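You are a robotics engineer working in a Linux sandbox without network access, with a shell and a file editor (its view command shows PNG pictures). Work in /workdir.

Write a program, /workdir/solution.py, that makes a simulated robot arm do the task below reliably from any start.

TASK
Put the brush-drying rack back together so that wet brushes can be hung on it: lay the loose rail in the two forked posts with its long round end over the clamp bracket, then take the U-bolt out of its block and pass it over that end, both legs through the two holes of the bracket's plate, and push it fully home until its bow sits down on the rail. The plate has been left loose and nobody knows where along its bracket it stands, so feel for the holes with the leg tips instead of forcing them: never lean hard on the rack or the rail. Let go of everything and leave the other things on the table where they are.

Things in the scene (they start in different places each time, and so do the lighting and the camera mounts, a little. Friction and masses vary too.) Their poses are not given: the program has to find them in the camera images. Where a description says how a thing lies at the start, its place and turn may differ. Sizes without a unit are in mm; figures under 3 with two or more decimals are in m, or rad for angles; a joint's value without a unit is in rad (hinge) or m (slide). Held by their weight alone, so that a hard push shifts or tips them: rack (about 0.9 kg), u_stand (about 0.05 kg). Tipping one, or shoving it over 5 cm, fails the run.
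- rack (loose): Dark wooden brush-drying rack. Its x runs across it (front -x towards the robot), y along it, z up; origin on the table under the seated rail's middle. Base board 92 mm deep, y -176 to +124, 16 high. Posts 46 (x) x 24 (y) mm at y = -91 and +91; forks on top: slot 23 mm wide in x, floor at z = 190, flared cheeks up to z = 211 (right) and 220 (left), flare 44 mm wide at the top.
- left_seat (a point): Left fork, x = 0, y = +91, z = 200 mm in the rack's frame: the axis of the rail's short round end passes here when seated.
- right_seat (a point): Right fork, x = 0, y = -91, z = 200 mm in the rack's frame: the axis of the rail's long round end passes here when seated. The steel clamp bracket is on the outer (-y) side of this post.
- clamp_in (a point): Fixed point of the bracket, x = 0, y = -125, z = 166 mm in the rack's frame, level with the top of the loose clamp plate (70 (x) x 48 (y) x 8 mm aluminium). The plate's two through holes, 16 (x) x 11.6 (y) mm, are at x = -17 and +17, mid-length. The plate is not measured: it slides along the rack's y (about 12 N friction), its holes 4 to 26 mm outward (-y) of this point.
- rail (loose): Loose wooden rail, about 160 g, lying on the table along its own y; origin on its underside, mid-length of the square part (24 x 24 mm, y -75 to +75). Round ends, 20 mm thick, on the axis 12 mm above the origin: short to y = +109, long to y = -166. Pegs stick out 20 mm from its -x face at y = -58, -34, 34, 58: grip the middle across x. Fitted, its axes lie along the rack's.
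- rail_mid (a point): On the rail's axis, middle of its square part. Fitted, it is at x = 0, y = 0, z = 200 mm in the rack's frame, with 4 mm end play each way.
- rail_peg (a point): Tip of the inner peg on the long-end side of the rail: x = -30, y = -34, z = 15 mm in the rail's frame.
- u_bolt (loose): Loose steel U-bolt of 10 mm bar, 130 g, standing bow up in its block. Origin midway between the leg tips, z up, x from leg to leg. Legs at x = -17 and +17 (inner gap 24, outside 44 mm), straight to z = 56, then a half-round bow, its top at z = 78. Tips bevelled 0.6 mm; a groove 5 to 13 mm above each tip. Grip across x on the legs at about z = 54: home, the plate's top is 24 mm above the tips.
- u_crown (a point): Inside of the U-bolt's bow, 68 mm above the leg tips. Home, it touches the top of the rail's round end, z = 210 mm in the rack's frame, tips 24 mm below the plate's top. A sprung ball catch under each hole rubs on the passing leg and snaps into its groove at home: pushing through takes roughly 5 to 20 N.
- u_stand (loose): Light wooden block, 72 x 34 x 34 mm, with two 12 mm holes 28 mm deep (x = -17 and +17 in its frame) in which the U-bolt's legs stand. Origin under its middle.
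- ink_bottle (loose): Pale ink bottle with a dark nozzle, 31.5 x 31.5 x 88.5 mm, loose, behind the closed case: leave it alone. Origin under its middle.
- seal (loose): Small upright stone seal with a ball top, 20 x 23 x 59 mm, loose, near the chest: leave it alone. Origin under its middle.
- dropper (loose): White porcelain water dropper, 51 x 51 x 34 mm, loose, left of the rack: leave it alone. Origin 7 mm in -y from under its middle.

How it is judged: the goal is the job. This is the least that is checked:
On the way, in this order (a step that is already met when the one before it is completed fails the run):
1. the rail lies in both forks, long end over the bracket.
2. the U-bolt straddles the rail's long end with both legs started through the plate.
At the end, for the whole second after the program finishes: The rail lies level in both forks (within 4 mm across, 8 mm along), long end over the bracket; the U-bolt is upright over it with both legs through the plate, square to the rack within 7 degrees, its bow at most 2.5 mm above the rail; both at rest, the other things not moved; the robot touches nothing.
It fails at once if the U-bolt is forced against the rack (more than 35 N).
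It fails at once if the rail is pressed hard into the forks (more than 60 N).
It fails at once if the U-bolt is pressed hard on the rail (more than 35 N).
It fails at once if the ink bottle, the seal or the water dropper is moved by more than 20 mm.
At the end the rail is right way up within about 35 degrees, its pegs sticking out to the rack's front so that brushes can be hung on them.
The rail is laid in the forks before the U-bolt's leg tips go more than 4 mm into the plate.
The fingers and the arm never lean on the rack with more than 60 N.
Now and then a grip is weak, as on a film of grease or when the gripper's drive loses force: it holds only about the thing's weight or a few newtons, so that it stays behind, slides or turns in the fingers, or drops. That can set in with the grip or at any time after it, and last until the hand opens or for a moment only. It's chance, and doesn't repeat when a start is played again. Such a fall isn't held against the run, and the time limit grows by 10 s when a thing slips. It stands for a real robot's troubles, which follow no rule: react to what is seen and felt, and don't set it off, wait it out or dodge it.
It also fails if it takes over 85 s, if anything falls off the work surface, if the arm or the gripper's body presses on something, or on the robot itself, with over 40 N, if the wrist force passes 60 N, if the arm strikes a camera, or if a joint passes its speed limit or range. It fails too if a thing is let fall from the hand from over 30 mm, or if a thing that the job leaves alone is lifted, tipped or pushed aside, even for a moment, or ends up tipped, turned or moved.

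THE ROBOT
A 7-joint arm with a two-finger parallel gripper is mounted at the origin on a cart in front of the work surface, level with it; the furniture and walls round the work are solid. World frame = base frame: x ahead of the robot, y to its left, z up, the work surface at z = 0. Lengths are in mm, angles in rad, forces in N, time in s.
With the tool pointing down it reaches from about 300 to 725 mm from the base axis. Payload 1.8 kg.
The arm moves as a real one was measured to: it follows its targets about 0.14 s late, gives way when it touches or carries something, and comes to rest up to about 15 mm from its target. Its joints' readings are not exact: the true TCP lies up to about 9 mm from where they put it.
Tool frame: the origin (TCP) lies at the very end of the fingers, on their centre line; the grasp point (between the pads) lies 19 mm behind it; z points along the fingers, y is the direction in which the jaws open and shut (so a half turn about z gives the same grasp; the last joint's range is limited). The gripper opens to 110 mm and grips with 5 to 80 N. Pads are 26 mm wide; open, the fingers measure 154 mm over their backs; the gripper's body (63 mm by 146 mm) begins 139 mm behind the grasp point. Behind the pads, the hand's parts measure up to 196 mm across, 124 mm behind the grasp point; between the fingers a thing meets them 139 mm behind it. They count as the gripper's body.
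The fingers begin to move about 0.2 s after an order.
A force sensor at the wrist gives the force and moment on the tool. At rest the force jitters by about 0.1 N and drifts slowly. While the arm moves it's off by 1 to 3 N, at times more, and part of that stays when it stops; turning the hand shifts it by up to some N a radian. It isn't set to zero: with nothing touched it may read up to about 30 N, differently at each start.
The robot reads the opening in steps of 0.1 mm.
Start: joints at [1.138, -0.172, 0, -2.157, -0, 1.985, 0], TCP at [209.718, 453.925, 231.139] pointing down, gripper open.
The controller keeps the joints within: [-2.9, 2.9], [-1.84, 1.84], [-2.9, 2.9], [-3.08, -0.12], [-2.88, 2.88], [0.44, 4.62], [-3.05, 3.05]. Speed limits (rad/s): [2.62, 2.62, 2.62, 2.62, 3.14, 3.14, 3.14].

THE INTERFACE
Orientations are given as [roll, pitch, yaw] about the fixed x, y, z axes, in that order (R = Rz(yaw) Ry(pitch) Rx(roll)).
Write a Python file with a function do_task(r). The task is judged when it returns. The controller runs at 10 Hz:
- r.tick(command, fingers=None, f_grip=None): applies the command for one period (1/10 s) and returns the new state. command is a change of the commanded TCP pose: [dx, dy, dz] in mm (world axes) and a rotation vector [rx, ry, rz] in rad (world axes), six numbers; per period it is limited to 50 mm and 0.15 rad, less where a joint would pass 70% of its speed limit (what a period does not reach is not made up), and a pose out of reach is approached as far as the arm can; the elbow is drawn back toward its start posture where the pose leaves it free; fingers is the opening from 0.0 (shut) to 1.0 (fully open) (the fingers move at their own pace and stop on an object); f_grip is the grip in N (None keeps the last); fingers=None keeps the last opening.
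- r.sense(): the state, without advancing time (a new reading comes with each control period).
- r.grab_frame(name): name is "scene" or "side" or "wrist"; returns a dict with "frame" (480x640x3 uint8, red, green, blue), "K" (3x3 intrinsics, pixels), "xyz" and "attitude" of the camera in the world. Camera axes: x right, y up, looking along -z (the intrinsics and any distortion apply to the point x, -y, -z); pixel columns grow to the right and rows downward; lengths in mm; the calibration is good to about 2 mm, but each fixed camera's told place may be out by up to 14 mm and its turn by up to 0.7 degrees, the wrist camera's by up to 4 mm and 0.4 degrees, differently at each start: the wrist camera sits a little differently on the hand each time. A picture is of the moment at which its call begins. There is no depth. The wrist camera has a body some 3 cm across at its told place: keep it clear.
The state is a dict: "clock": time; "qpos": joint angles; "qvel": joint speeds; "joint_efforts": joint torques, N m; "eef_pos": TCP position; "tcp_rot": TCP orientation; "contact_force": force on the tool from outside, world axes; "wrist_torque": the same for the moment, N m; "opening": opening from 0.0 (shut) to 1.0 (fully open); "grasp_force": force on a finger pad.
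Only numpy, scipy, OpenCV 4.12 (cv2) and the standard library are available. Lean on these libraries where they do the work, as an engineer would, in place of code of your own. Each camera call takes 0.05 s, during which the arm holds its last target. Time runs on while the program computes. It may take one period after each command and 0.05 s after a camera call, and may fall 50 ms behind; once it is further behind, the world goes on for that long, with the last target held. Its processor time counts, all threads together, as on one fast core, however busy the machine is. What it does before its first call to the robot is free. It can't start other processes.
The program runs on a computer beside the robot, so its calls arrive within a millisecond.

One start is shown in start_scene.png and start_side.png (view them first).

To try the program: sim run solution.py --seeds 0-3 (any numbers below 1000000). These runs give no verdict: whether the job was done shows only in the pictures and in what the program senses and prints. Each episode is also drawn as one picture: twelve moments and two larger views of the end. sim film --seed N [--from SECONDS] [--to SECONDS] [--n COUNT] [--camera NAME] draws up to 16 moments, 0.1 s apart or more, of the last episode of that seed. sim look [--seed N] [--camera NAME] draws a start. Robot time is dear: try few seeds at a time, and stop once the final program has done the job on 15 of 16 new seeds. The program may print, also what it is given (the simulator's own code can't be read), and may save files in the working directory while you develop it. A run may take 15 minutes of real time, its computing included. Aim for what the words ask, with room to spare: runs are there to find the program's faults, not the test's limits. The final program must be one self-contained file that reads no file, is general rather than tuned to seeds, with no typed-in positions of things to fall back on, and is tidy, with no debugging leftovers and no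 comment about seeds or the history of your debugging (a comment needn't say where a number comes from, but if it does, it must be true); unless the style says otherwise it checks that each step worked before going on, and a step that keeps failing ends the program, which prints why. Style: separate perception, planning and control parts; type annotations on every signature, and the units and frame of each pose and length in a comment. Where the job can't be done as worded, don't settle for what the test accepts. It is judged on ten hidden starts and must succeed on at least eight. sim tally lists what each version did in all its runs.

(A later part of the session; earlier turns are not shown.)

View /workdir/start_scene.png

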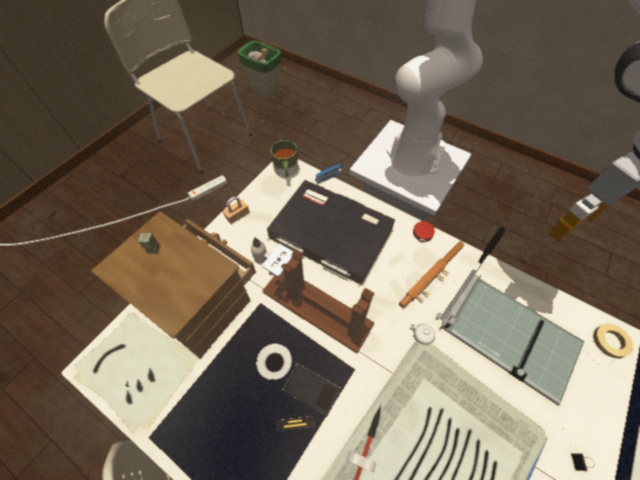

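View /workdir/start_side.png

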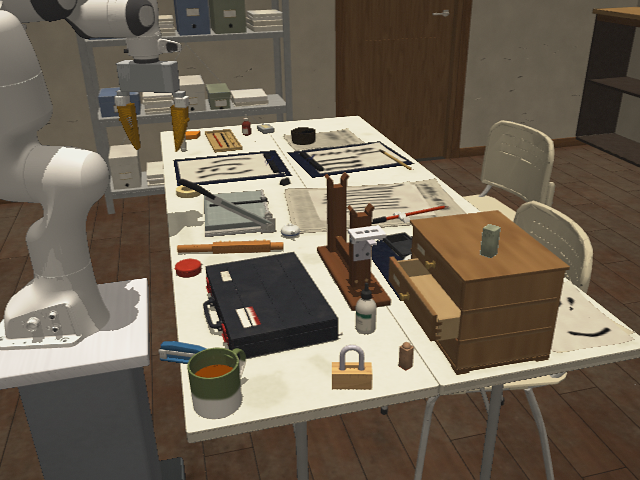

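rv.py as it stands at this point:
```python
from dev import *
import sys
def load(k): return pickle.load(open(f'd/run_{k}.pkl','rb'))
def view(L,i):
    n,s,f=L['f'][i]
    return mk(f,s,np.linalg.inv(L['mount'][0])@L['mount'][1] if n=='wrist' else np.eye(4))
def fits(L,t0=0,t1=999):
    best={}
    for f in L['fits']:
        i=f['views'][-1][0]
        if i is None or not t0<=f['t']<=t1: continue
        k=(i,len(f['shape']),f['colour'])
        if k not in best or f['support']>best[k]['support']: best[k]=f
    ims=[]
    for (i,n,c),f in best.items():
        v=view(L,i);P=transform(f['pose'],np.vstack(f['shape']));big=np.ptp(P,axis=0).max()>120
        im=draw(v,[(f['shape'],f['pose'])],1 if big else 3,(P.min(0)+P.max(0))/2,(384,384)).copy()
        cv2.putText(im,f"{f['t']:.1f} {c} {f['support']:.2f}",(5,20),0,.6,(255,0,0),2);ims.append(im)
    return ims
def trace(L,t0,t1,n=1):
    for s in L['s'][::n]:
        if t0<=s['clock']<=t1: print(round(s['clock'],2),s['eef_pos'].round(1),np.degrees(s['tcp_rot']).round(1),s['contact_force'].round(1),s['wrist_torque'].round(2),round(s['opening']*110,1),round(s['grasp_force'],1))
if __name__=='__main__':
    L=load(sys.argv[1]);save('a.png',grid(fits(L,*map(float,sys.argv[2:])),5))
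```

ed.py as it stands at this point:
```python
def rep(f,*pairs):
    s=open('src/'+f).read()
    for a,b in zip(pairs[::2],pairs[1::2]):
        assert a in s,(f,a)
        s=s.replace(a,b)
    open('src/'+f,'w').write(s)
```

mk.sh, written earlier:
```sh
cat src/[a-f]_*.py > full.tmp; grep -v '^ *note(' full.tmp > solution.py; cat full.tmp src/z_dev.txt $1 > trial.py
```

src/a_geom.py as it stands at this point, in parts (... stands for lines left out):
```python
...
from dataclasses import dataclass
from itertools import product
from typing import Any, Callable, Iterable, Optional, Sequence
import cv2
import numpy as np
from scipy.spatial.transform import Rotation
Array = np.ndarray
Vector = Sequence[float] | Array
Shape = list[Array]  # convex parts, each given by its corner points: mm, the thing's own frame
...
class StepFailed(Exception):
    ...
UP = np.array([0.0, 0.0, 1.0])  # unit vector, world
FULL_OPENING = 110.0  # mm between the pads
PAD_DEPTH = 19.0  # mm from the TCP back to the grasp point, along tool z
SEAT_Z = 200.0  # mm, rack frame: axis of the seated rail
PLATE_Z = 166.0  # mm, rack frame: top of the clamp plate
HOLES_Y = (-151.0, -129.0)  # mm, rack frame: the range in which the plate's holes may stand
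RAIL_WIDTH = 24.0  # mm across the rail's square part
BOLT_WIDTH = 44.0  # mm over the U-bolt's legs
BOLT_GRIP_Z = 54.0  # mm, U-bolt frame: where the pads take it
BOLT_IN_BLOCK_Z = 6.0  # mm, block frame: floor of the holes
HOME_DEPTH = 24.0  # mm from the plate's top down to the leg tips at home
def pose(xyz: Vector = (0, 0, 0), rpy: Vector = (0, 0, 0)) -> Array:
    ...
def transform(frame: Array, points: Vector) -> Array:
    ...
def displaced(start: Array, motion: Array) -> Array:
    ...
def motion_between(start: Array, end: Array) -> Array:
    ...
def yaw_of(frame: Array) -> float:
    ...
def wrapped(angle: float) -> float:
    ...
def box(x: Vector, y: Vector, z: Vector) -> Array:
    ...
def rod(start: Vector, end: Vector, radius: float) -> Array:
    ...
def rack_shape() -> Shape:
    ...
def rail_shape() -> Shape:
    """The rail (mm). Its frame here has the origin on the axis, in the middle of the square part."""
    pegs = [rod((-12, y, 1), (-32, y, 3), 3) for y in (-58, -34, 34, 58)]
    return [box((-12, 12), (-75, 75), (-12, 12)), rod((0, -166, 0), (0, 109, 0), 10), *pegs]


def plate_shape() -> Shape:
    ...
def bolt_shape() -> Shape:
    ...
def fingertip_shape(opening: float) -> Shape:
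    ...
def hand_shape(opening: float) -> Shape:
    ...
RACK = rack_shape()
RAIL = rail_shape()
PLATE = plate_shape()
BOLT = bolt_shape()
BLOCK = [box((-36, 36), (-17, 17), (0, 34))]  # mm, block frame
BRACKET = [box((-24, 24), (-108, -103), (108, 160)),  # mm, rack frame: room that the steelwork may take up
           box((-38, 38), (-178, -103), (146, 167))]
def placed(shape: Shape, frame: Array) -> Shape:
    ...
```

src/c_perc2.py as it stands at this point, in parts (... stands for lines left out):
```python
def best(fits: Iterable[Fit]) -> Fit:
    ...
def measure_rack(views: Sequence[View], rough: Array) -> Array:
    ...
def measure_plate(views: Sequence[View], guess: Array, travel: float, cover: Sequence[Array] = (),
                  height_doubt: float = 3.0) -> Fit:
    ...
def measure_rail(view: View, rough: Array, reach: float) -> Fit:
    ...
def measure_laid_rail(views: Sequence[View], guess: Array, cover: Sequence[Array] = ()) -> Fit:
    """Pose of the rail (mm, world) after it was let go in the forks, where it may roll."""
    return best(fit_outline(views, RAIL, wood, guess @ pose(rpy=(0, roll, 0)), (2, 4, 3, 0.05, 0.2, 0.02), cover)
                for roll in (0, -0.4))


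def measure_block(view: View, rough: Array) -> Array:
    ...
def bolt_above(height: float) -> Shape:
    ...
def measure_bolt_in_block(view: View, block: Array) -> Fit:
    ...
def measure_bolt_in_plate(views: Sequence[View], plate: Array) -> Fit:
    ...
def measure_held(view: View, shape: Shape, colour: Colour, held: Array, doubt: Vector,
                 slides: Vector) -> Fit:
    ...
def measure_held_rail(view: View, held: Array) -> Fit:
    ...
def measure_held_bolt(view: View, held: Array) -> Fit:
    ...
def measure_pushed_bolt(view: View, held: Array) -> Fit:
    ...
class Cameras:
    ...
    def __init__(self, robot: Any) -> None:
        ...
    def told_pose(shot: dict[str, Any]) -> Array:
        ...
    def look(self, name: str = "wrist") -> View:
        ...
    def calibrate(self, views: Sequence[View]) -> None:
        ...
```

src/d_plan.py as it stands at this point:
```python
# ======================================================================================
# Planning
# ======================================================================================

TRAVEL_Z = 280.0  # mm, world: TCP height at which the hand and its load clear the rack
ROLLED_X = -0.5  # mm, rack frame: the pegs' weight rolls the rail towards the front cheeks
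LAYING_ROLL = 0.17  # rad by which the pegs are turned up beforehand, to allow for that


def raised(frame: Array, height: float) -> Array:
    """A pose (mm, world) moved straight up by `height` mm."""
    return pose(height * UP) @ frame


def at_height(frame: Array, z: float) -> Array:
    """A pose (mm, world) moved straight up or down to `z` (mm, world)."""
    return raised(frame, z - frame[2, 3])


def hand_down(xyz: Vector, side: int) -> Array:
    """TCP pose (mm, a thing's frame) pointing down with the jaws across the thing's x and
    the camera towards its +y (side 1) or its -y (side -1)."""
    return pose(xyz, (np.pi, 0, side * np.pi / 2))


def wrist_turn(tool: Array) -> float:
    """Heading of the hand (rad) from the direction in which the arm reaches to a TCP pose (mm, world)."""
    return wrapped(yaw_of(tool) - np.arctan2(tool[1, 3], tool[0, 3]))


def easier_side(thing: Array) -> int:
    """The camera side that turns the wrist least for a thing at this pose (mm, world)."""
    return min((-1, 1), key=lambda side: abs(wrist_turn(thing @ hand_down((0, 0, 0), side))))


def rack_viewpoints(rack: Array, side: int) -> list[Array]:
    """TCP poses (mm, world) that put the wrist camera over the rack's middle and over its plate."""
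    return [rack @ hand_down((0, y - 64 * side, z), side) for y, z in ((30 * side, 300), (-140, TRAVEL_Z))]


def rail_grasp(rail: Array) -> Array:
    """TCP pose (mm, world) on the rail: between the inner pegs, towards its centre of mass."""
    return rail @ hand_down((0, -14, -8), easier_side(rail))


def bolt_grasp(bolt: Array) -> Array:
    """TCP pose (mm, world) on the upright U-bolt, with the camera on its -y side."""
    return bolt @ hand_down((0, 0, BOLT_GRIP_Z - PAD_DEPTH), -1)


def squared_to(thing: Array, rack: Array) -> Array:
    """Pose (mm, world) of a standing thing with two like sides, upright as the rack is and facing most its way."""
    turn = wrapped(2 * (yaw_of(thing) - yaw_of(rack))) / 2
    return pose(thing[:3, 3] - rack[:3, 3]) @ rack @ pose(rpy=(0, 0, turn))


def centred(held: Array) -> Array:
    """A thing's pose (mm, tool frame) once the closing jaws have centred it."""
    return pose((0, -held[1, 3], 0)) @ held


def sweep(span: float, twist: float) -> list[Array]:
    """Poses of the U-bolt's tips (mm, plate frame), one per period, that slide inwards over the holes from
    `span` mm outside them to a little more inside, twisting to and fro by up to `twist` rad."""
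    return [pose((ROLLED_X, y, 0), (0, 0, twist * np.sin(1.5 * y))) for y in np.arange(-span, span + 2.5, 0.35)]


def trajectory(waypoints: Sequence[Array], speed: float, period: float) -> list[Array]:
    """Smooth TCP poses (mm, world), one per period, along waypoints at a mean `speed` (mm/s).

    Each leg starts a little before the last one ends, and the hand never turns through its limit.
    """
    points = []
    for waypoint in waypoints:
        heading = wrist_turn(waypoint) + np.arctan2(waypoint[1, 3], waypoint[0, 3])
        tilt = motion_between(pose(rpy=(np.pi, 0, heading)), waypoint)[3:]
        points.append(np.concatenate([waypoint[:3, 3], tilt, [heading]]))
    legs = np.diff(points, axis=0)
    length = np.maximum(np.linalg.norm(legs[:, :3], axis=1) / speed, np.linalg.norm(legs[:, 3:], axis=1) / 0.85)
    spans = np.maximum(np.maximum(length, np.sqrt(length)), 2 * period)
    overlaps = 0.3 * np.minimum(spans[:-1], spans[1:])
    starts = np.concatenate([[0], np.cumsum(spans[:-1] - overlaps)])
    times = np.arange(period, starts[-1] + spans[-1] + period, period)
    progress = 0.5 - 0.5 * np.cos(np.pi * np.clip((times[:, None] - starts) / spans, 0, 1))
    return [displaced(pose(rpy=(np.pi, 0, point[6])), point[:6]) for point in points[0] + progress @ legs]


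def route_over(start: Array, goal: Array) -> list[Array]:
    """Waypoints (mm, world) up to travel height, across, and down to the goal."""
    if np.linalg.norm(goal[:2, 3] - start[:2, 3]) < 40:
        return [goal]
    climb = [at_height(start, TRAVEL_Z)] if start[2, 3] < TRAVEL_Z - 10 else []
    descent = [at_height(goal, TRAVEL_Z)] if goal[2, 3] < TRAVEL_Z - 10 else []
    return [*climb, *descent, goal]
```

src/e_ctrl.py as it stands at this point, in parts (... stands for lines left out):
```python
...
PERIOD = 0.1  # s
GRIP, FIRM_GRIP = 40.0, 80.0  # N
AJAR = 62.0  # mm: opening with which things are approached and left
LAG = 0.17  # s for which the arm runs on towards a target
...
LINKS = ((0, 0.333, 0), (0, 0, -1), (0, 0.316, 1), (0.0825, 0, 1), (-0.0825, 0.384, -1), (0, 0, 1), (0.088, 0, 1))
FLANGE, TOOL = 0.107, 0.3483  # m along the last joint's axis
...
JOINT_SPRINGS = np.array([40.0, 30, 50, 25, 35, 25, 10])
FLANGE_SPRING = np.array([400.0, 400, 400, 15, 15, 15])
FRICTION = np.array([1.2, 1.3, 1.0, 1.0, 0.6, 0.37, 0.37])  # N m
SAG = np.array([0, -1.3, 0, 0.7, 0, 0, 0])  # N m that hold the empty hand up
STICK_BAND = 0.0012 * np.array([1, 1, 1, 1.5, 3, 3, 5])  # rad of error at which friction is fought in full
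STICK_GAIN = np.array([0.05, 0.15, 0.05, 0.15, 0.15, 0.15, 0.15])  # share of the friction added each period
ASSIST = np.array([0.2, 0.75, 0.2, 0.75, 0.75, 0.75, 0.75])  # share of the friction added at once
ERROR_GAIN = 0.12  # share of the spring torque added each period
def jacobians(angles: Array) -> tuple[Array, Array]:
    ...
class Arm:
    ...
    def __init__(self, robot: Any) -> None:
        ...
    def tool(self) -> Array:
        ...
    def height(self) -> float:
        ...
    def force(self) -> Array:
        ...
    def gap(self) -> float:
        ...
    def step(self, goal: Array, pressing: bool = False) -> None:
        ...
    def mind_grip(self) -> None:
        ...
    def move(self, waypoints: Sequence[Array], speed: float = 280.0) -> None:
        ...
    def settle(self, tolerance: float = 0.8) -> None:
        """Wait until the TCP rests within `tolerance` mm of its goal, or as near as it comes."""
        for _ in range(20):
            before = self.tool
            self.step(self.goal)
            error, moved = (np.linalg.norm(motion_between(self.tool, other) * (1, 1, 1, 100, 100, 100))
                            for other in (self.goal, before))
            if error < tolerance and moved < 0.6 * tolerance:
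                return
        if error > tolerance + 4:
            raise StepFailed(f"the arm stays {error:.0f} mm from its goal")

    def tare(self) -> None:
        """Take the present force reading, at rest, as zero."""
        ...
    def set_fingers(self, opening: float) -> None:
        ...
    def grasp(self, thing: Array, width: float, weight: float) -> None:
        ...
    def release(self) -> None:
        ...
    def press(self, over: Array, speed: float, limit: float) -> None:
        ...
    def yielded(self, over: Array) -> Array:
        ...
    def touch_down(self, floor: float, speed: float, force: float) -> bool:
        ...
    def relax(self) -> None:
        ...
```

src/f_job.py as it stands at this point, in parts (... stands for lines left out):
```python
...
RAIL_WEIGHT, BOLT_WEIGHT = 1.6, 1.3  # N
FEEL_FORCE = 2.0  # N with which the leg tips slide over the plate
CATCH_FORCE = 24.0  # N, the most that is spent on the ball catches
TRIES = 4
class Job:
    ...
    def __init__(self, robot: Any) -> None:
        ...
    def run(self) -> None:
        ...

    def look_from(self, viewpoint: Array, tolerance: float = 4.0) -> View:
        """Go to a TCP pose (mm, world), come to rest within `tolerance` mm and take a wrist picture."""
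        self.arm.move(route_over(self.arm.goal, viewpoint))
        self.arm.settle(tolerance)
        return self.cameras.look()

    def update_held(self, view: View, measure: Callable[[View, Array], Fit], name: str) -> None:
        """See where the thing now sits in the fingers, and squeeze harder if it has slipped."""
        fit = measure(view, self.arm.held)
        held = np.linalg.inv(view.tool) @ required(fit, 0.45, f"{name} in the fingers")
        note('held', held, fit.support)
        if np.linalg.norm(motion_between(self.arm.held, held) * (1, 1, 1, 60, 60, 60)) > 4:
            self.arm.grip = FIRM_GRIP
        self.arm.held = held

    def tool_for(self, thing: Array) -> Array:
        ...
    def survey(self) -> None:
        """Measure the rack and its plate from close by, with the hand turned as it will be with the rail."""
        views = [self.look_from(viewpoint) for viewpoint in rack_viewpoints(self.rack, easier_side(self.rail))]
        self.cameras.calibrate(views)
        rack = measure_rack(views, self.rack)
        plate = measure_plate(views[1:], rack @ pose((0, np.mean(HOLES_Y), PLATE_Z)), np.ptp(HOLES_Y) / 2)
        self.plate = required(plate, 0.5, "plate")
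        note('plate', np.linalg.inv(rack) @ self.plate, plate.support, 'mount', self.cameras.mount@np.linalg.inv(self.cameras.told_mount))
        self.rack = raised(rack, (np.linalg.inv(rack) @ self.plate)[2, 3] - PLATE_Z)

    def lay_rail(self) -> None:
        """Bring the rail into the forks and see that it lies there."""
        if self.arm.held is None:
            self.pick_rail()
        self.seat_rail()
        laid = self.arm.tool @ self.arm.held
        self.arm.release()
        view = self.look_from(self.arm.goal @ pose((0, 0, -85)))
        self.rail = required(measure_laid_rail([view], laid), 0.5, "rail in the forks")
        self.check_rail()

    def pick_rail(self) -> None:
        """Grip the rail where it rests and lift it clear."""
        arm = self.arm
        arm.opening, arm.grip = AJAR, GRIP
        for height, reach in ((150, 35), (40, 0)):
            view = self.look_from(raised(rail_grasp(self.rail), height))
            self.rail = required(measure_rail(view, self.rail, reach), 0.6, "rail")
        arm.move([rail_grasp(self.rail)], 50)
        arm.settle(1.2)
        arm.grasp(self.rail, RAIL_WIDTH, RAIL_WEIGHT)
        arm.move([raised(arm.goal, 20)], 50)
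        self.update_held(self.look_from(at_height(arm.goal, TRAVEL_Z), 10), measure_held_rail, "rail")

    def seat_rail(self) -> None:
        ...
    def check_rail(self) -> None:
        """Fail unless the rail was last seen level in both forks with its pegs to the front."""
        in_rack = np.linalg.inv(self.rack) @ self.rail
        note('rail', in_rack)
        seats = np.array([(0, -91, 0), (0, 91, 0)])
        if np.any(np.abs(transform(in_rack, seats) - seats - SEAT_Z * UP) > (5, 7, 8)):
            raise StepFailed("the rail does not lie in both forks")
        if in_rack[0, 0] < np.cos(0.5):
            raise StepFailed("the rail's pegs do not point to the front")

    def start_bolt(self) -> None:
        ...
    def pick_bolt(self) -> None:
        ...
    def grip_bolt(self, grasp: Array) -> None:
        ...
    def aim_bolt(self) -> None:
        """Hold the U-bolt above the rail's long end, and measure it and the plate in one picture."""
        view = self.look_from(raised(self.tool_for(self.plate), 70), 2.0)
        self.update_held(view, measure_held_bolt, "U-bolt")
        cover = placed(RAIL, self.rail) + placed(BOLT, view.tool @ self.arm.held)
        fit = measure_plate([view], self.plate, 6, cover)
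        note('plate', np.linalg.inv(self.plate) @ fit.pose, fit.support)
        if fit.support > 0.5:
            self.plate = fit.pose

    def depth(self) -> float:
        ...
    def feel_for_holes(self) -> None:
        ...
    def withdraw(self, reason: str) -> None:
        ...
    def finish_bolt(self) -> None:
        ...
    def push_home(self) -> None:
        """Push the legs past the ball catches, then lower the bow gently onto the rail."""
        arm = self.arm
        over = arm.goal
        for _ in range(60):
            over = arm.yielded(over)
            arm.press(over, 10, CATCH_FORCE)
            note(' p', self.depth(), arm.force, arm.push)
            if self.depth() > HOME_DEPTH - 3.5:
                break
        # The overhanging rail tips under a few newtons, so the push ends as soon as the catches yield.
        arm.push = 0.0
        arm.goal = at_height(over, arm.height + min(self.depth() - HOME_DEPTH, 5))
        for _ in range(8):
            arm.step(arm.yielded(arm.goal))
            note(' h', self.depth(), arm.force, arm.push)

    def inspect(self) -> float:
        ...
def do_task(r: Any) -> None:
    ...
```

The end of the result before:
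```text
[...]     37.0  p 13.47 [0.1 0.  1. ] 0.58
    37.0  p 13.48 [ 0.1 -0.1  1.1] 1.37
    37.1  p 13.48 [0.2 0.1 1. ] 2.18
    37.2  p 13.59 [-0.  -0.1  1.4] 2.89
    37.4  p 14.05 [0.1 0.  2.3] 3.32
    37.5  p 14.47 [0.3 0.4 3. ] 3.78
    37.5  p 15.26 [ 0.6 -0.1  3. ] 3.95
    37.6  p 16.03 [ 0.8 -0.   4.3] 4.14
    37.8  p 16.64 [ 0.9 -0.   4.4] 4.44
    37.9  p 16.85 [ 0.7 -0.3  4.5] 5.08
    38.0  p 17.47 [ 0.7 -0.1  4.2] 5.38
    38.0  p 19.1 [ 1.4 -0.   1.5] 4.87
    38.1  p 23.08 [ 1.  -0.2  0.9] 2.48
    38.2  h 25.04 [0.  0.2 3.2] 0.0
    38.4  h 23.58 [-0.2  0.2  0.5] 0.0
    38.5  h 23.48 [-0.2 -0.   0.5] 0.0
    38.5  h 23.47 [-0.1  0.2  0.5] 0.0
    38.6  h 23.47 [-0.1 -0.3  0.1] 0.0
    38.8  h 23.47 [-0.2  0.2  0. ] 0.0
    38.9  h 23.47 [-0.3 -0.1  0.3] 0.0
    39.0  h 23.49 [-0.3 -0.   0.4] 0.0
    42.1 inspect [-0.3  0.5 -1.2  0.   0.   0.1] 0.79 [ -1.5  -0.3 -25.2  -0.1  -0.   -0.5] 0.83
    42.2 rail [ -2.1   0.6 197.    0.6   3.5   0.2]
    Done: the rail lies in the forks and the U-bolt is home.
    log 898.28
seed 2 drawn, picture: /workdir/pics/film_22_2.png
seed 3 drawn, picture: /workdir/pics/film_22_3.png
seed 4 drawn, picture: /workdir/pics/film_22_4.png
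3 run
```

```bash
cd /workdir; python3 -c "
from rv import *
A=load('880.49');B=load('892.64')
save('a.png',grid(fits(A)+fits(B,14),5))
f=A['fits'][-1];v=view(A,f['views'][0][0]);g=A['fits'][-3];w=view(A,g['views'][0][0])
save('b.png',np.hstack([draw(v,[(RAIL,f['pose'])],3)[:,750:1400],draw(w,[(RAIL,g['pose'])],3)[:,750:1400]]))
"
```

View /workdir/a.png

View /workdir/b.png

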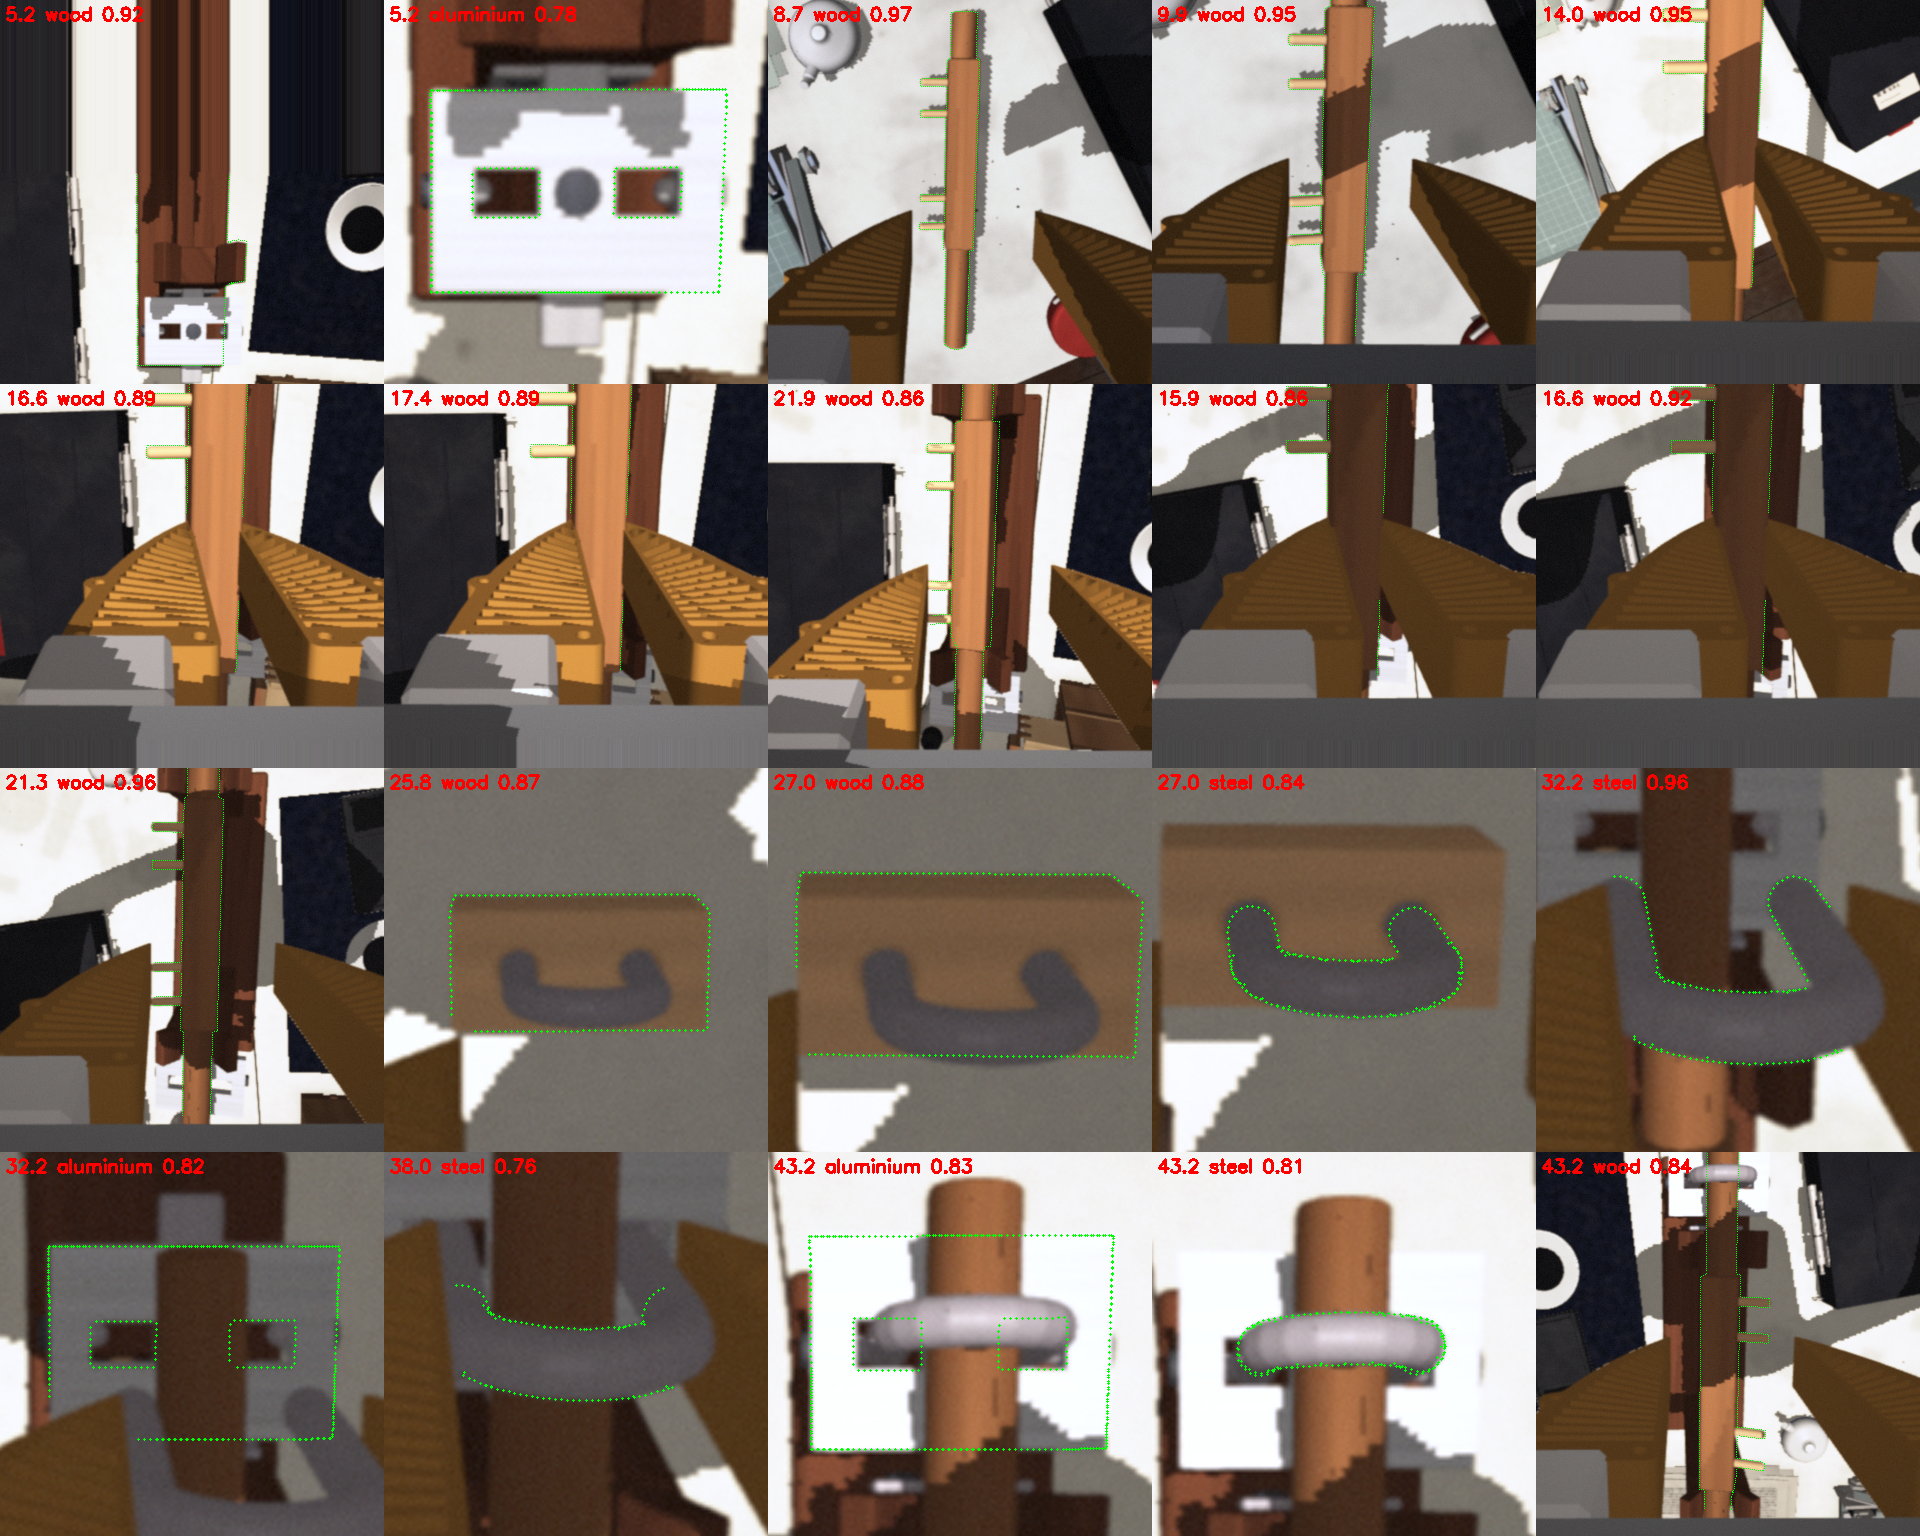

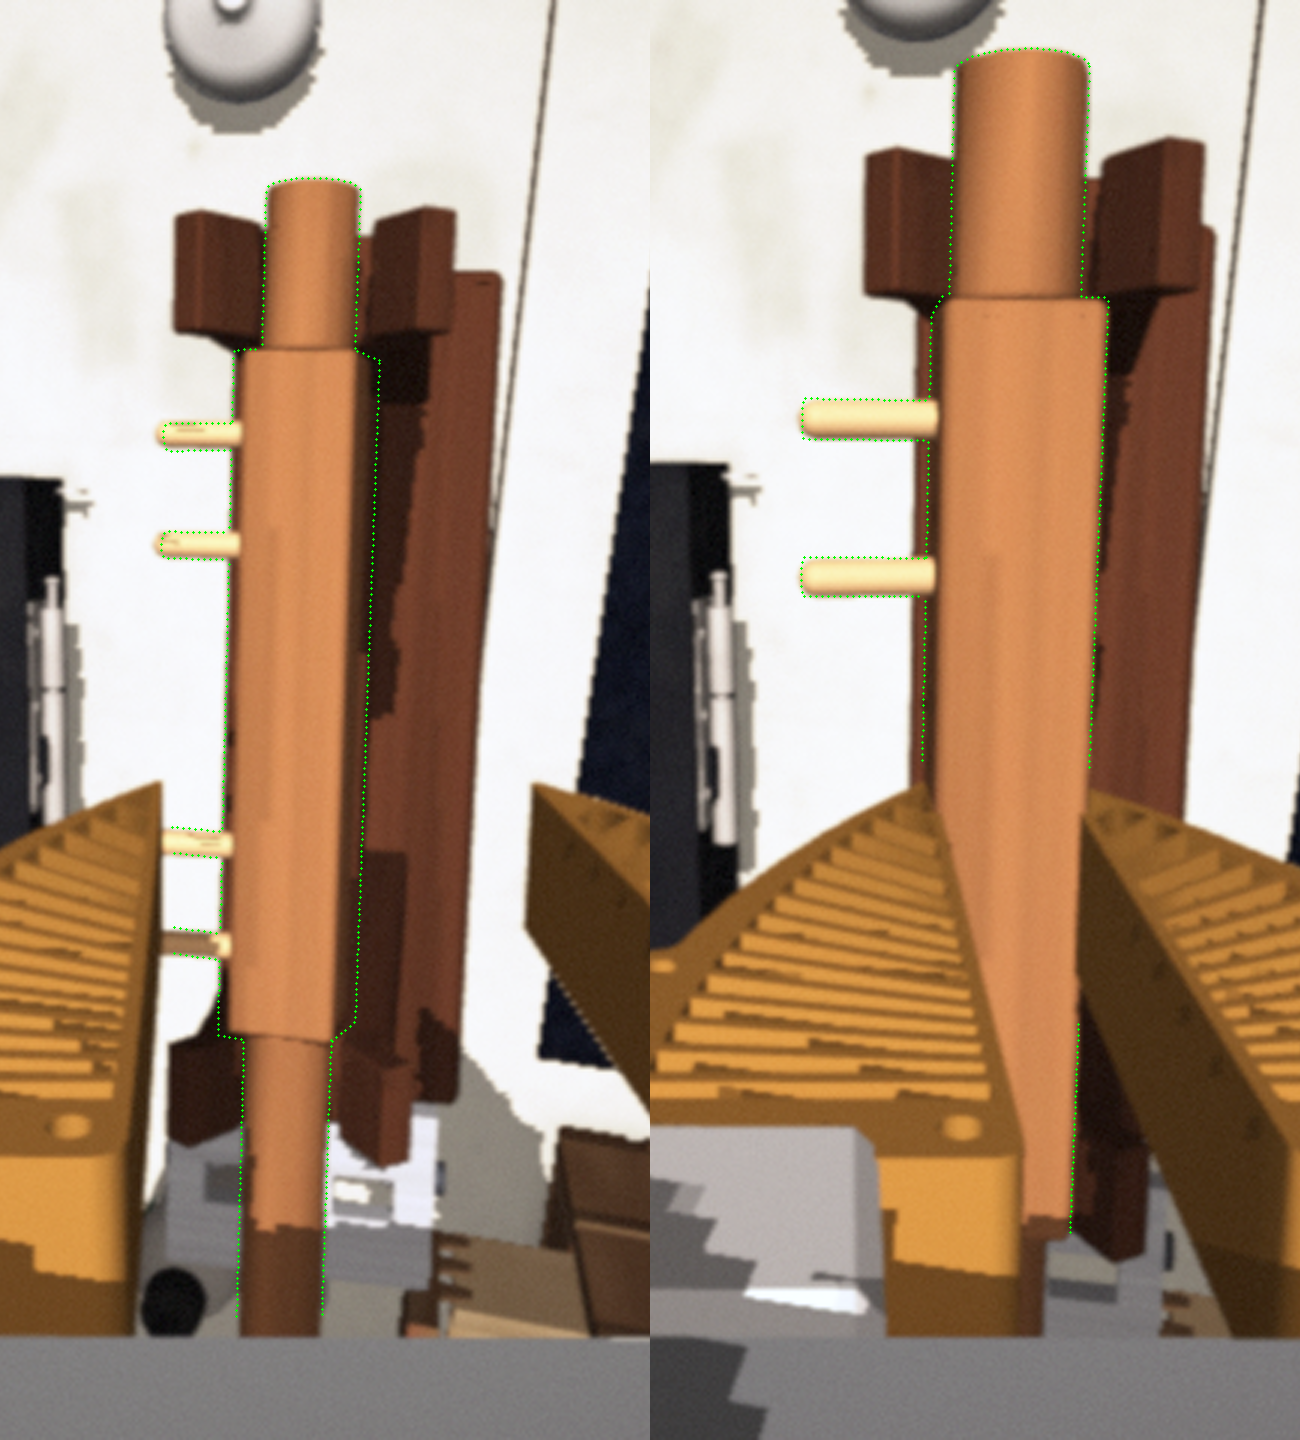

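```bash
cd /workdir; python3 - <<'E'
from ed import rep
rep('a_geom.py',"    return [box((-12, 12), (-75, 75), (-12, 12)), rod(","    square = np.vstack([box((-12, 12), (-75, 75), (-10.5, 10.5)), box((-10.5, 10.5), (-75, 75), (-12, 12))])\n    return [square, rod(")
rep('c_perc2.py',"(2, 4, 3, 0.05, 0.2, 0.02)","(2, 4, 1.5, 0.03, 0.1, 0.02)")
rep('d_plan.py',"LAYING_ROLL = 0.17","LAYING_ROLL = 0.1")
rep('e_ctrl.py',"""        if error > tolerance + 4:
""","""        if error > tolerance + 4:
            if np.linalg.norm(self.force) < 5:  # nothing holds it back, so the robot has cut the target short
                self.commanded = self.tool
            self.relax()
""")
rep('f_job.py',"self.plate)[2, 3] - PLATE_Z)","self.plate)[2, 3] / 2 - PLATE_Z / 2)",
"view = self.look_from(self.arm.goal @ pose((0, 0, -85)))","view = self.look_from(at_height(rail_grasp(self.rack, side), TRAVEL_Z))",
"        self.arm.release()\n        view","        side = 1 if self.arm.held[0, 1] > 0 else -1\n        self.arm.release()\n        view",
"        if np.any(np.abs(transform(in_rack, seats) - seats - SEAT_Z * UP) > (5, 7, 8)):","        offsets = transform(in_rack, seats) - seats - SEAT_Z * UP\n        if np.any(offsets > (5, 7, 8)) or np.any(offsets < (-5, -7, -12)):",
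"""            self.arm.grip = FIRM_GRIP
        self.arm.held = held""","""            self.arm.grip, self.arm.held = FIRM_GRIP, held
        elif refine:
            self.arm.held = held""","name: str) -> None:\n        \"\"\"See where","name: str, refine: bool = False) -> None:\n        \"\"\"See where",
"""10), measure_held_rail, "rail")""","""10), measure_held_rail, "rail", True)""","""measure_held_bolt, "U-bolt")""","""measure_held_bolt, "U-bolt", True)""",
"            note(' p', self.depth(), arm.force, arm.push)\n","","            note(' h', self.depth(), arm.force, arm.push)\n","            note(' h', self.depth(), arm.force) if _ in (0,7) else 0\n",
"rail_grasp(self.rail)","rail_grasp(self.rail, easier_side(self.rail))")
rep('d_plan.py',"def rail_grasp(rail: Array)","def rail_grasp(rail: Array, side: int)","-8), easier_side(rail))","-8), side)")
s=open('src/z_dev.txt').read()
s=s.replace("        print('log'","""        W=[round(s['clock'],1) for s in _L['s'] if s['fingers']==0 and 1<s['grasp_force']<.9*s['f_grip']]
        if len(W)>1: print('WEAK',W[0],W[-1],len(W),min(s['grasp_force'] for s in _L['s'] if round(s['clock'],1) in W))
        print('log'""")
open('src/z_dev.txt','w').write(s)
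E
sh mk.sh; sim run trial.py --seeds 5-14
```

```text
seed 5: ran (43.04 s, 0.44 s of it while the program computed)
  peaks (forces smoothed over 0.04 s; joint_speed as a share of its limit): {'wrist_N': 3.93, 'joint_speed': 0.46}
  printed:
    5.8 plate [   0.9 -138.4  170.6   -0.    -0.     0. ] 0.97 mount [-1.9 -1.   0.5  0.  -0.  -0.3]
    13.1 held [ -14.     0.2   -6.9 -179.5   -0.   -89.9] 0.96
    14.9 held [ -13.9    0.1   -7.2 -179.6   -0.   -89.9] 0.97
    15.7 held [ -13.9    0.1   -7.2 -179.6   -0.   -89.9] 0.93
    18.7 touch True -1.97 [-0.9 -0.3  5.1]
    20.4 rail [ -0.6   0.7 200.2   2.7 -15.3  -1. ]
    24.1 bolt [-0.2  0.1  6.  -0.4 -0.  -0.2] 0.82
    29.7 held [   0.5    0.    34.6 -179.8    0.   -90. ] 0.97
    29.7 plate [ 0.1 -0.8 -0.6 -0.   0.  -0. ] 0.83
    34.3 touch 0.25 [-0.1  0.2  2.6]
    35.4 sank [-1.7  0.1 -1.9  0.   0.1  0.3] [0.1 0.3 0.2]
    36.3 held [   0.5    0.1   34.7 -179.8    0.   -89.8] 0.82
    36.3 in 10.2 [0.1 0.2 0.1]
    37.7  h 24.25 [ 0.1 -0.2  1.4]
    38.4  h 23.81 [-1.6  0.1  2.2]
    41.6 inspect [-1.9  0.8 -2.1  0.   0.  -0.1] 0.88 [ -1.6  -0.1 -24.3  -0.1  -0.    0.3] 0.8
    41.7 rail [ -1.5   0.6 203.    1.8 -17.6  -1. ]
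    Done: the rail lies in the forks and the U-bolt is home.
    log 898.44
seed 6: ran (44.38 s, 0.38 s of it while the program computed)
  peaks (forces smoothed over 0.04 s; joint_speed as a share of its limit): {'wrist_N': 4.51, 'joint_speed': 0.54}
  printed:
    5.0 plate [  -0.5 -147.4  169.4   -0.    -0.    -0. ] 0.74 mount [ 1.4 -1.   3.6 -0.  -0.   0.1]
    12.5 held [  14.1    0.3   -6.9 -179.9    0.1   90.1] 0.97
    14.8 held [ 14.1   0.1  -7.2 179.9   0.   90.1] 0.86
    15.6 held [  14.1    0.2   -7.1 -180.     0.    90.1] 0.88
    18.3 touch True -1.18 [-1.7  0.2  5.8]
    20.0 rail [ -1.4   0.1 199.7  -0.1  -5.1  -0.2]
    26.2 bolt [-0.4  0.   6.1 -0.2 -0.  -0.1] 0.8
    31.3 held [   0.5    0.1   34.6 -179.8    0.   -90. ] 0.97
    31.3 plate [ 1.   0.9  1.4  0.  -0.   0.1] 0.98
    35.5 touch 1.76 [0.  0.3 2.5]
    36.8 sank [-1.9  1.5 -2.8  0.1  0.2  0.4] [-0.2  0.1  0.1]
    37.5 held [   0.5    0.2   34.4 -179.8    0.   -90. ] 0.82
    37.5 in 10.31 [-0.2 -0.3 -0. ]
    39.1  h 24.94 [0.8 0.6 1.8]
    39.8  h 23.79 [-0.3 -0.2  0.8]
    43.0 inspect [-0.5  1.4 -1.7  0.   0.  -0. ] 0.72 [ -1.4   0.  -23.3  -0.3  -0.   -0.1] 0.83
    43.0 rail [ -1.9   1.7 200.9   0.7  -8.7  -0.1]
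    Done: the rail lies in the forks and the U-bolt is home.
    log 907.32
seed 7: ran (45.38 s, 0.47 s of it while the program computed)
  peaks (forces smoothed over 0.04 s; joint_speed as a share of its limit): {'wrist_N': 4.58, 'joint_speed': 0.54}
  printed:
    5.2 plate [  -0.6 -143.1  169.2   -0.    -0.    -0. ] 0.97 mount [ 1.1  1.   3.1 -0.   0.   0.1]
    13.4 held [ 14.7   0.2  -7.4 179.3  -0.   90.1] 0.95
    16.0 held [ 14.8  -0.   -7.  179.5  -0.   90.1] 0.86
    16.8 held [ 14.8  -0.1  -7.3 179.5  -0.   90.2] 0.82
    19.6 touch True -1.26 [-1.4  0.2  6.5]
    21.4 rail [ -1.5  -0.2 199.5  -0.1  -8.6  -0.2]
    27.4 bolt [-0.1  0.   6.  -0.2  0.  -0.2] 0.86
    32.7 held [   1.     0.1   34.5 -179.8   -0.   -90.3] 0.98
    32.7 plate [ 0.4  2.1  0.7  0.   0.  -0. ] 0.89
    36.6 touch 1.47 [-0.3 -0.   2.2]
    37.8 sank [-2.6  1.  -3.1  0.1  0.3  0.3] [ 0.2  0.2 -0.2]
    38.5 held [   1.     0.1   34.5 -179.8   -0.   -90. ] 0.84
    38.5 in 10.19 [-0.1 -0.   0.4]
    40.1  h 24.64 [ 0.4 -0.   3.6]
    40.8  h 23.68 [-0.6  0.2  0.9]
    44.0 inspect [-1.   1.  -1.4  0.   0.  -0. ] 0.88 [ -1.4  -0.3 -24.2  -1.1  -0.1  -0.2] 0.85
    44.0 rail [ -2.    2.2 199.5   0.8  -9.6  -0.6]
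    Done: the rail lies in the forks and the U-bolt is home.
    log 871.64
seed 8: ran (44.47 s, 0.47 s of it while the program computed)
  peaks (forces smoothed over 0.04 s; joint_speed as a share of its limit): {'wrist_N': 4.28, 'joint_speed': 0.54}
  printed:
    5.2 plate [  -0.2 -148.9  170.2   -0.    -0.    -0.1] 0.88 mount [ 2.   1.3  2.4  0.  -0.  -0.2]
    12.6 held [  13.8    0.4   -6.8 -179.8   -0.    90. ] 0.99
    14.6 held [ 13.8   0.2  -6.9 179.8   0.   90.1] 0.86
    15.3 held [ 13.8   0.2  -6.9 179.8  -0.   90.1] 0.91
    18.1 touch True -1.0 [-1.2 -0.1  4. ]
    19.9 rail [ -1.9   0.6 200.   -0.2 -10.4  -0.1]
    25.9 bolt [-0.   0.1  6.  -0.4  0.   0.2] 0.73
    31.6 held [   0.9    0.2   34.6 -179.8   -0.1  -90.2] 0.94
    31.6 plate [-1.   1.1  0.8 -0.   0.  -0.1] 0.98
    35.9 touch 0.37 [0.1 0.3 2.3]
    36.9 sank [-1.9 -0.1 -1.9  0.   0.2  0.2] [-0.3  0.3  0.5]
    37.7 held [   0.9    0.3   34.6 -179.8   -0.   -90.3] 0.79
    37.7 in 10.25 [-0.1  0.1  0.2]
    39.2  h 24.93 [-0.1  0.6  2.6]
    39.9  h 23.76 [-1.2  0.6  1.2]
    43.1 inspect [-1.6  0.9 -2.5  0.   0.   0. ] 0.96 [ -1.2  -0.1 -23.9  -0.3   0.   -0.4] 0.8
    43.1 rail [ -2.9   2.  200.2   0.7 -12.3  -0.7]
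    Done: the rail lies in the forks and the U-bolt is home.
    log 877.45
seed 9: ran (43.54 s, 0.44 s of it while the program computed)
  peaks (forces smoothed over 0.04 s; joint_speed as a share of its limit): {'wrist_N': 4.54, 'joint_speed': 0.38}
  printed:
    5.8 plate [   0.5 -149.7  168.7    0.     0.    -0. ] 0.8 mount [ 0.5 -1.7  3.1 -0.  -0.  -0.2]
    13.7 held [ -14.2    0.2   -7.4 -179.1   -0.   -90. ] 0.99
    15.8 held [ -14.1    0.1   -7.3 -179.6   -0.   -90. ] 0.92
    16.6 held [ -14.1    0.2   -7.3 -179.8   -0.   -90.1] 0.89
    19.8 touch True -2.21 [-1.3 -0.2  6.1]
    21.5 rail [ -1.2  -0.1 197.8   0.5  -1.5   0. ]
    25.0 bolt [ 0.   0.1  6.  -0.4 -0.  -0.1] 0.81
    30.8 held [  -0.2    0.1   34.1 -179.5    0.   -90.3] 0.99
    30.8 plate [ 0.  -1.2 -1.  -0.   0.  -0.1] 0.96
    34.8 touch 0.92 [0.1 0.3 2.4]
    36.0 sank [-0.9  0.5 -1.8  0.1  0.1  0.2] [-0.7  0.1  0.4]
    36.9 held [  -0.2    0.2   34.1 -179.5    0.   -90. ] 0.85
    36.9 in 10.19 [0.7 0.  0.1]
    38.2  h 24.26 [ 1.  -0.1  1.6]
    38.9  h 23.78 [-0.5  0.2  1.3]
    42.1 inspect [-0.4  1.  -0.6  0.   0.   0.1] 0.76 [ -1.9   0.2 -25.    0.3  -0.   -0.5] 0.87
    42.2 rail [ -1.6  -0.1 197.3   1.2  -5.9  -0.3]
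    Done: the rail lies in the forks and the U-bolt is home.
    log 879.36
seed 10: ran (43.08 s, 0.47 s of it while the program computed)
  peaks (forces smoothed over 0.04 s; joint_speed as a share of its limit): {'wrist_N': 4.29, 'joint_speed': 0.54}
  printed:
    5.1 plate [  -0.7 -140.9  169.2    0.    -0.    -0.1] 1.0 mount [ 2.9  2.9 -0.5 -0.   0.   0.1]
    12.5 held [ 14.3   0.2  -6.7 180.    0.1  90. ] 0.99
    14.9 held [  14.3    0.1   -6.8 -179.8    0.1   90.1] 0.95
    15.6 held [ 14.3   0.1  -7.5 179.8   0.1  90.1] 0.93
    18.3 touch True -0.77 [-0.9  0.3  5.2]
    20.1 rail [ -2.1   0.6 199.8  -0.2  -5.9  -0.1]
    25.6 bolt [-0.4  0.   6.  -0.5 -0.  -0.2] 0.87
    30.9 held [   1.     0.1   34.5 -180.    -0.1  -90.1] 0.98
    30.9 plate [ 1.2  1.   0.6  0.   0.  -0. ] 0.89
    34.5 touch -0.46 [-0.3 -0.2  2. ]
    35.5 sank [-1.4 -0.3 -1.6  0.   0.1  0.2] [-0.1  0.6  0.2]
    36.4 held [   1.     0.1   34.5 -180.    -0.1  -89.7] 0.84
    36.4 in 10.13 [-0.  -0.   0.6]
    37.8  h 24.67 [0.2 0.6 1.8]
    38.5  h 23.89 [-0.2  0.2  1.1]
    41.7 inspect [-0.5  0.8 -2.5  0.   0.   0. ] 0.88 [ -0.8   0.3 -24.    0.4  -0.    0.3] 0.81
    41.7 rail [ -2.1   2.2 203.4   1.4 -18.8  -0.1]
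    Done: the rail lies in the forks and the U-bolt is home.
    log 874.44
seed 11: ran (45.57 s, 0.57 s of it while the program computed)
  peaks (forces smoothed over 0.04 s; joint_speed as a share of its limit): {'wrist_N': 4.47, 'joint_speed': 0.54}
  printed:
    5.1 plate [  -0.7 -135.9  169.7    0.     0.    -0. ] 0.72 mount [ 3.9 -1.6  0.4  0.  -0.  -0.2]
    13.1 held [  14.3    0.1   -7.1 -179.9    0.1   90. ] 0.96
    15.5 held [ 14.2  -0.   -7.5 179.7   0.1  90.1] 0.82
    16.3 held [  14.2   -0.    -7.3 -179.9    0.1   90. ] 0.79
    19.0 touch True -1.3 [-1.2  0.2  5.9]
    20.8 rail [ -1.7   0.1 199.   -0.2 -12.1  -0.1]
    26.4 bolt [ 0.3 -0.1  5.9 -0.7  0.   0.2] 0.81
    32.3 held [   0.1    0.1   34.6 -179.6    0.   -90.5] 0.94
    32.3 plate [-0.3  1.9 -0.6  0.   0.  -0.1] 0.98
    37.0 touch -0.47 [-0.1  0.1  2.3]
    38.0 sank [-1.3  0.2 -1.5  0.1  0.1  0.2] [-0.5  0.2  0.1]
    38.9 held [   0.1    0.1   34.6 -179.6    0.   -90.6] 0.84
    38.9 in 10.96 [0.5 0.5 0.2]
    40.3  h 24.32 [-0.1  0.8  2.2]
    41.0  h 23.72 [-0.6  0.5  0.8]
    44.2 inspect [-0.8  0.8 -1.8  0.   0.  -0. ] 0.88 [ -1.1  -0.1 -23.8  -0.5  -0.   -0.6] 0.85
    44.2 rail [ -2.6   1.7 199.6   0.7 -11.8  -0.5]
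    Done: the rail lies in the forks and the U-bolt is home.
    log 873.56
seed 12: ran (43.88 s, 0.58 s of it while the program computed)
  peaks (forces smoothed over 0.04 s; joint_speed as a share of its limit): {'wrist_N': 5.15, 'joint_speed': 0.54}
  printed:
    5.4 plate [  -0.6 -145.5  169.5    0.    -0.    -0.1] 1.0 mount [-0.   0.8  3.5 -0.   0.  -0. ]
    13.0 held [ 14.2   0.4  -7.4 179.2   0.   90.2] 0.99
    15.5 held [ 14.2   0.2  -7.6 179.4   0.   90.2] 0.88
    16.2 held [ 14.3   0.2  -7.8 179.5   0.   90.2] 0.87
    19.1 touch True -1.0 [-1.   0.1  6.1]
    20.9 rail [ -1.4   0.3 199.7  -0.4  -4.1  -0.2]
    26.3 bolt [-0.3  0.1  6.  -0.6 -0.  -0.2] 0.78
    31.6 held [  -0.8    0.1   34.9 -178.5   -0.   -90.1] 0.97
    31.6 plate [ 0.7  1.   0.2  0.   0.  -0.1] 0.99
    35.4 touch -0.63 [ 0.1 -0.4  3.2]
    36.2 sank [-1.4 -0.7 -1.8  0.   0.1  0.1] [ 0.7 -0.2  0.4]
    37.2 held [  -0.8    0.3   35.  -178.5    0.   -90.3] 0.91
    37.2 in 10.1 [0.7 0.4 0.6]
    38.6  h 25.0 [ 0.4 -0.   2. ]
    39.3  h 23.91 [-0.1 -0.1  2. ]
    42.5 inspect [-0.4  0.8 -3.2  0.  -0.   0. ] 0.93 [ -0.6   0.4 -23.5   0.6  -0.   -0. ] 0.87
    42.5 rail [ -1.6   2.  202.9   1.3 -17.4  -0.2]
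    Done: the rail lies in the forks and the U-bolt is home.
    WEAK 28.6 28.7 2 3.3251862041652203
    log 902.54
seed 13: ran (47.13 s, 0.42 s of it while the program computed)
  peaks (forces smoothed over 0.04 s; joint_speed as a share of its limit): {'wrist_N': 5.01, 'joint_speed': 0.54}
  printed:
    5.0 plate [  -0.6 -138.8  169.2    0.    -0.    -0.1] 0.98 mount [ 0.7 -2.2  3.4 -0.  -0.  -0.1]
    13.8 held [ 14.1   0.3  -7.3 179.6   0.   90.1] 0.97
    16.3 held [ 14.1   0.   -7.7 179.7   0.   90.1] 0.87
    17.1 held [ 14.1   0.   -8.2 179.4  -0.   90.2] 0.91
    20.2 touch True -2.01 [-1.2 -0.1  6.6]
    21.9 rail [ -1.8   0.5 198.6  -0.3  -8.5   0. ]
    27.9 bolt [ 0.  -0.   6.  -1.   0.   0.1] 0.9
    33.5 held [   0.1    0.    34.9 -179.8    0.   -90.2] 0.98
    33.5 plate [-0.5  0.1 -0.   0.  -0.   0. ] 0.86
    38.4 touch -0.55 [-0.5  0.1  2.5]
    39.5 sank [-1.4  0.6 -2.5  0.1  0.1  0.2] [-0.7 -0.1 -0.2]
    40.5 held [   0.1    0.    34.7 -179.8    0.   -89.6] 0.86
    40.5 in 10.93 [ 0.  -0.3  0.6]
    41.8  h 24.34 [-0.1  0.3  1.8]
    42.5  h 23.75 [-1.   0.1  1.4]
    45.7 inspect [-1.   0.6 -1.9 -0.   0.  -0.1] 0.78 [ -1.7  -0.  -24.5   0.2  -0.   -0. ] 0.89
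    45.8 rail [ -3.3   1.3 199.7   0.5 -13.6  -0.5]
    Done: the rail lies in the forks and the U-bolt is home.
    log 888.34
seed 14: ran (44.16 s, 0.46 s of it while the program computed)
  peaks (forces smoothed over 0.04 s; joint_speed as a share of its limit): {'wrist_N': 3.69, 'joint_speed': 0.4}
  printed:
    5.4 plate [   0.5 -137.5  169.1   -0.    -0.     0. ] 0.97 mount [ 2.6 -0.6  1.8 -0.  -0.  -0.1]
    13.2 held [ -14.4    0.2   -7.5 -179.3    0.   -89.8] 0.93
    15.3 held [ -14.3    0.2   -7.7 -179.7    0.1  -89.8] 0.97
    16.0 held [ -14.3    0.3   -7.4 -179.4    0.   -89.8] 0.96
    19.1 touch True -1.65 [-0.5 -0.3  4.2]
    20.9 rail [ -1.6  -0.3 197.6   0.7 -12.1  -0.2]
    24.0 bolt [-0.   0.   6.1 -0.   0.   0.4] 0.79
    29.6 held [  -0.     0.3   33.7 -179.6    0.   -89.8] 0.98
    29.6 plate [-0.1 -0.8 -1.2 -0.   0.  -0.1] 0.84
    35.1 touch -0.28 [-0.  -0.1  2.4]
    36.3 sank [-0.7  1.1 -2.5  0.1  0.1  0.3] [0.4 1.  0.5]
    37.4 held [  -0.     0.3   33.8 -179.6    0.   -89.8] 0.82
    37.4 in 10.83 [ 0.1 -0.3  0.6]
    38.8  h 25.05 [-0.3  0.5  2.6]
    39.5  h 23.71 [ 0.6 -0.  -0.1]
    42.8 inspect [-0.   0.5 -1.9  0.   0.   0. ] 0.83 [ -0.3  -0.2 -22.8  -0.7  -0.   -0.8] 0.76
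    42.8 rail [ -1.   -0.6 198.4   0.6  -9.6   0.2]
    Done: the rail lies in the forks and the U-bolt is home.
    log 891.02
seed 5 drawn, picture: /workdir/pics/film_32_5.png
seed 6 drawn, picture: /workdir/pics/film_32_6.png
seed 7 drawn, picture: /workdir/pics/film_32_7.png
seed 8 drawn, picture: /workdir/pics/film_32_8.png
seed 9 drawn, picture: /workdir/pics/film_32_9.png
seed 10 drawn, picture: /workdir/pics/film_32_10.png
seed 11 drawn, picture: /workdir/pics/film_32_11.png
seed 12 drawn, picture: /workdir/pics/film_32_12.png
seed 13 drawn, picture: /workdir/pics/film_32_13.png
seed 14 drawn, picture: /workdir/pics/film_32_14.png
10 run
```

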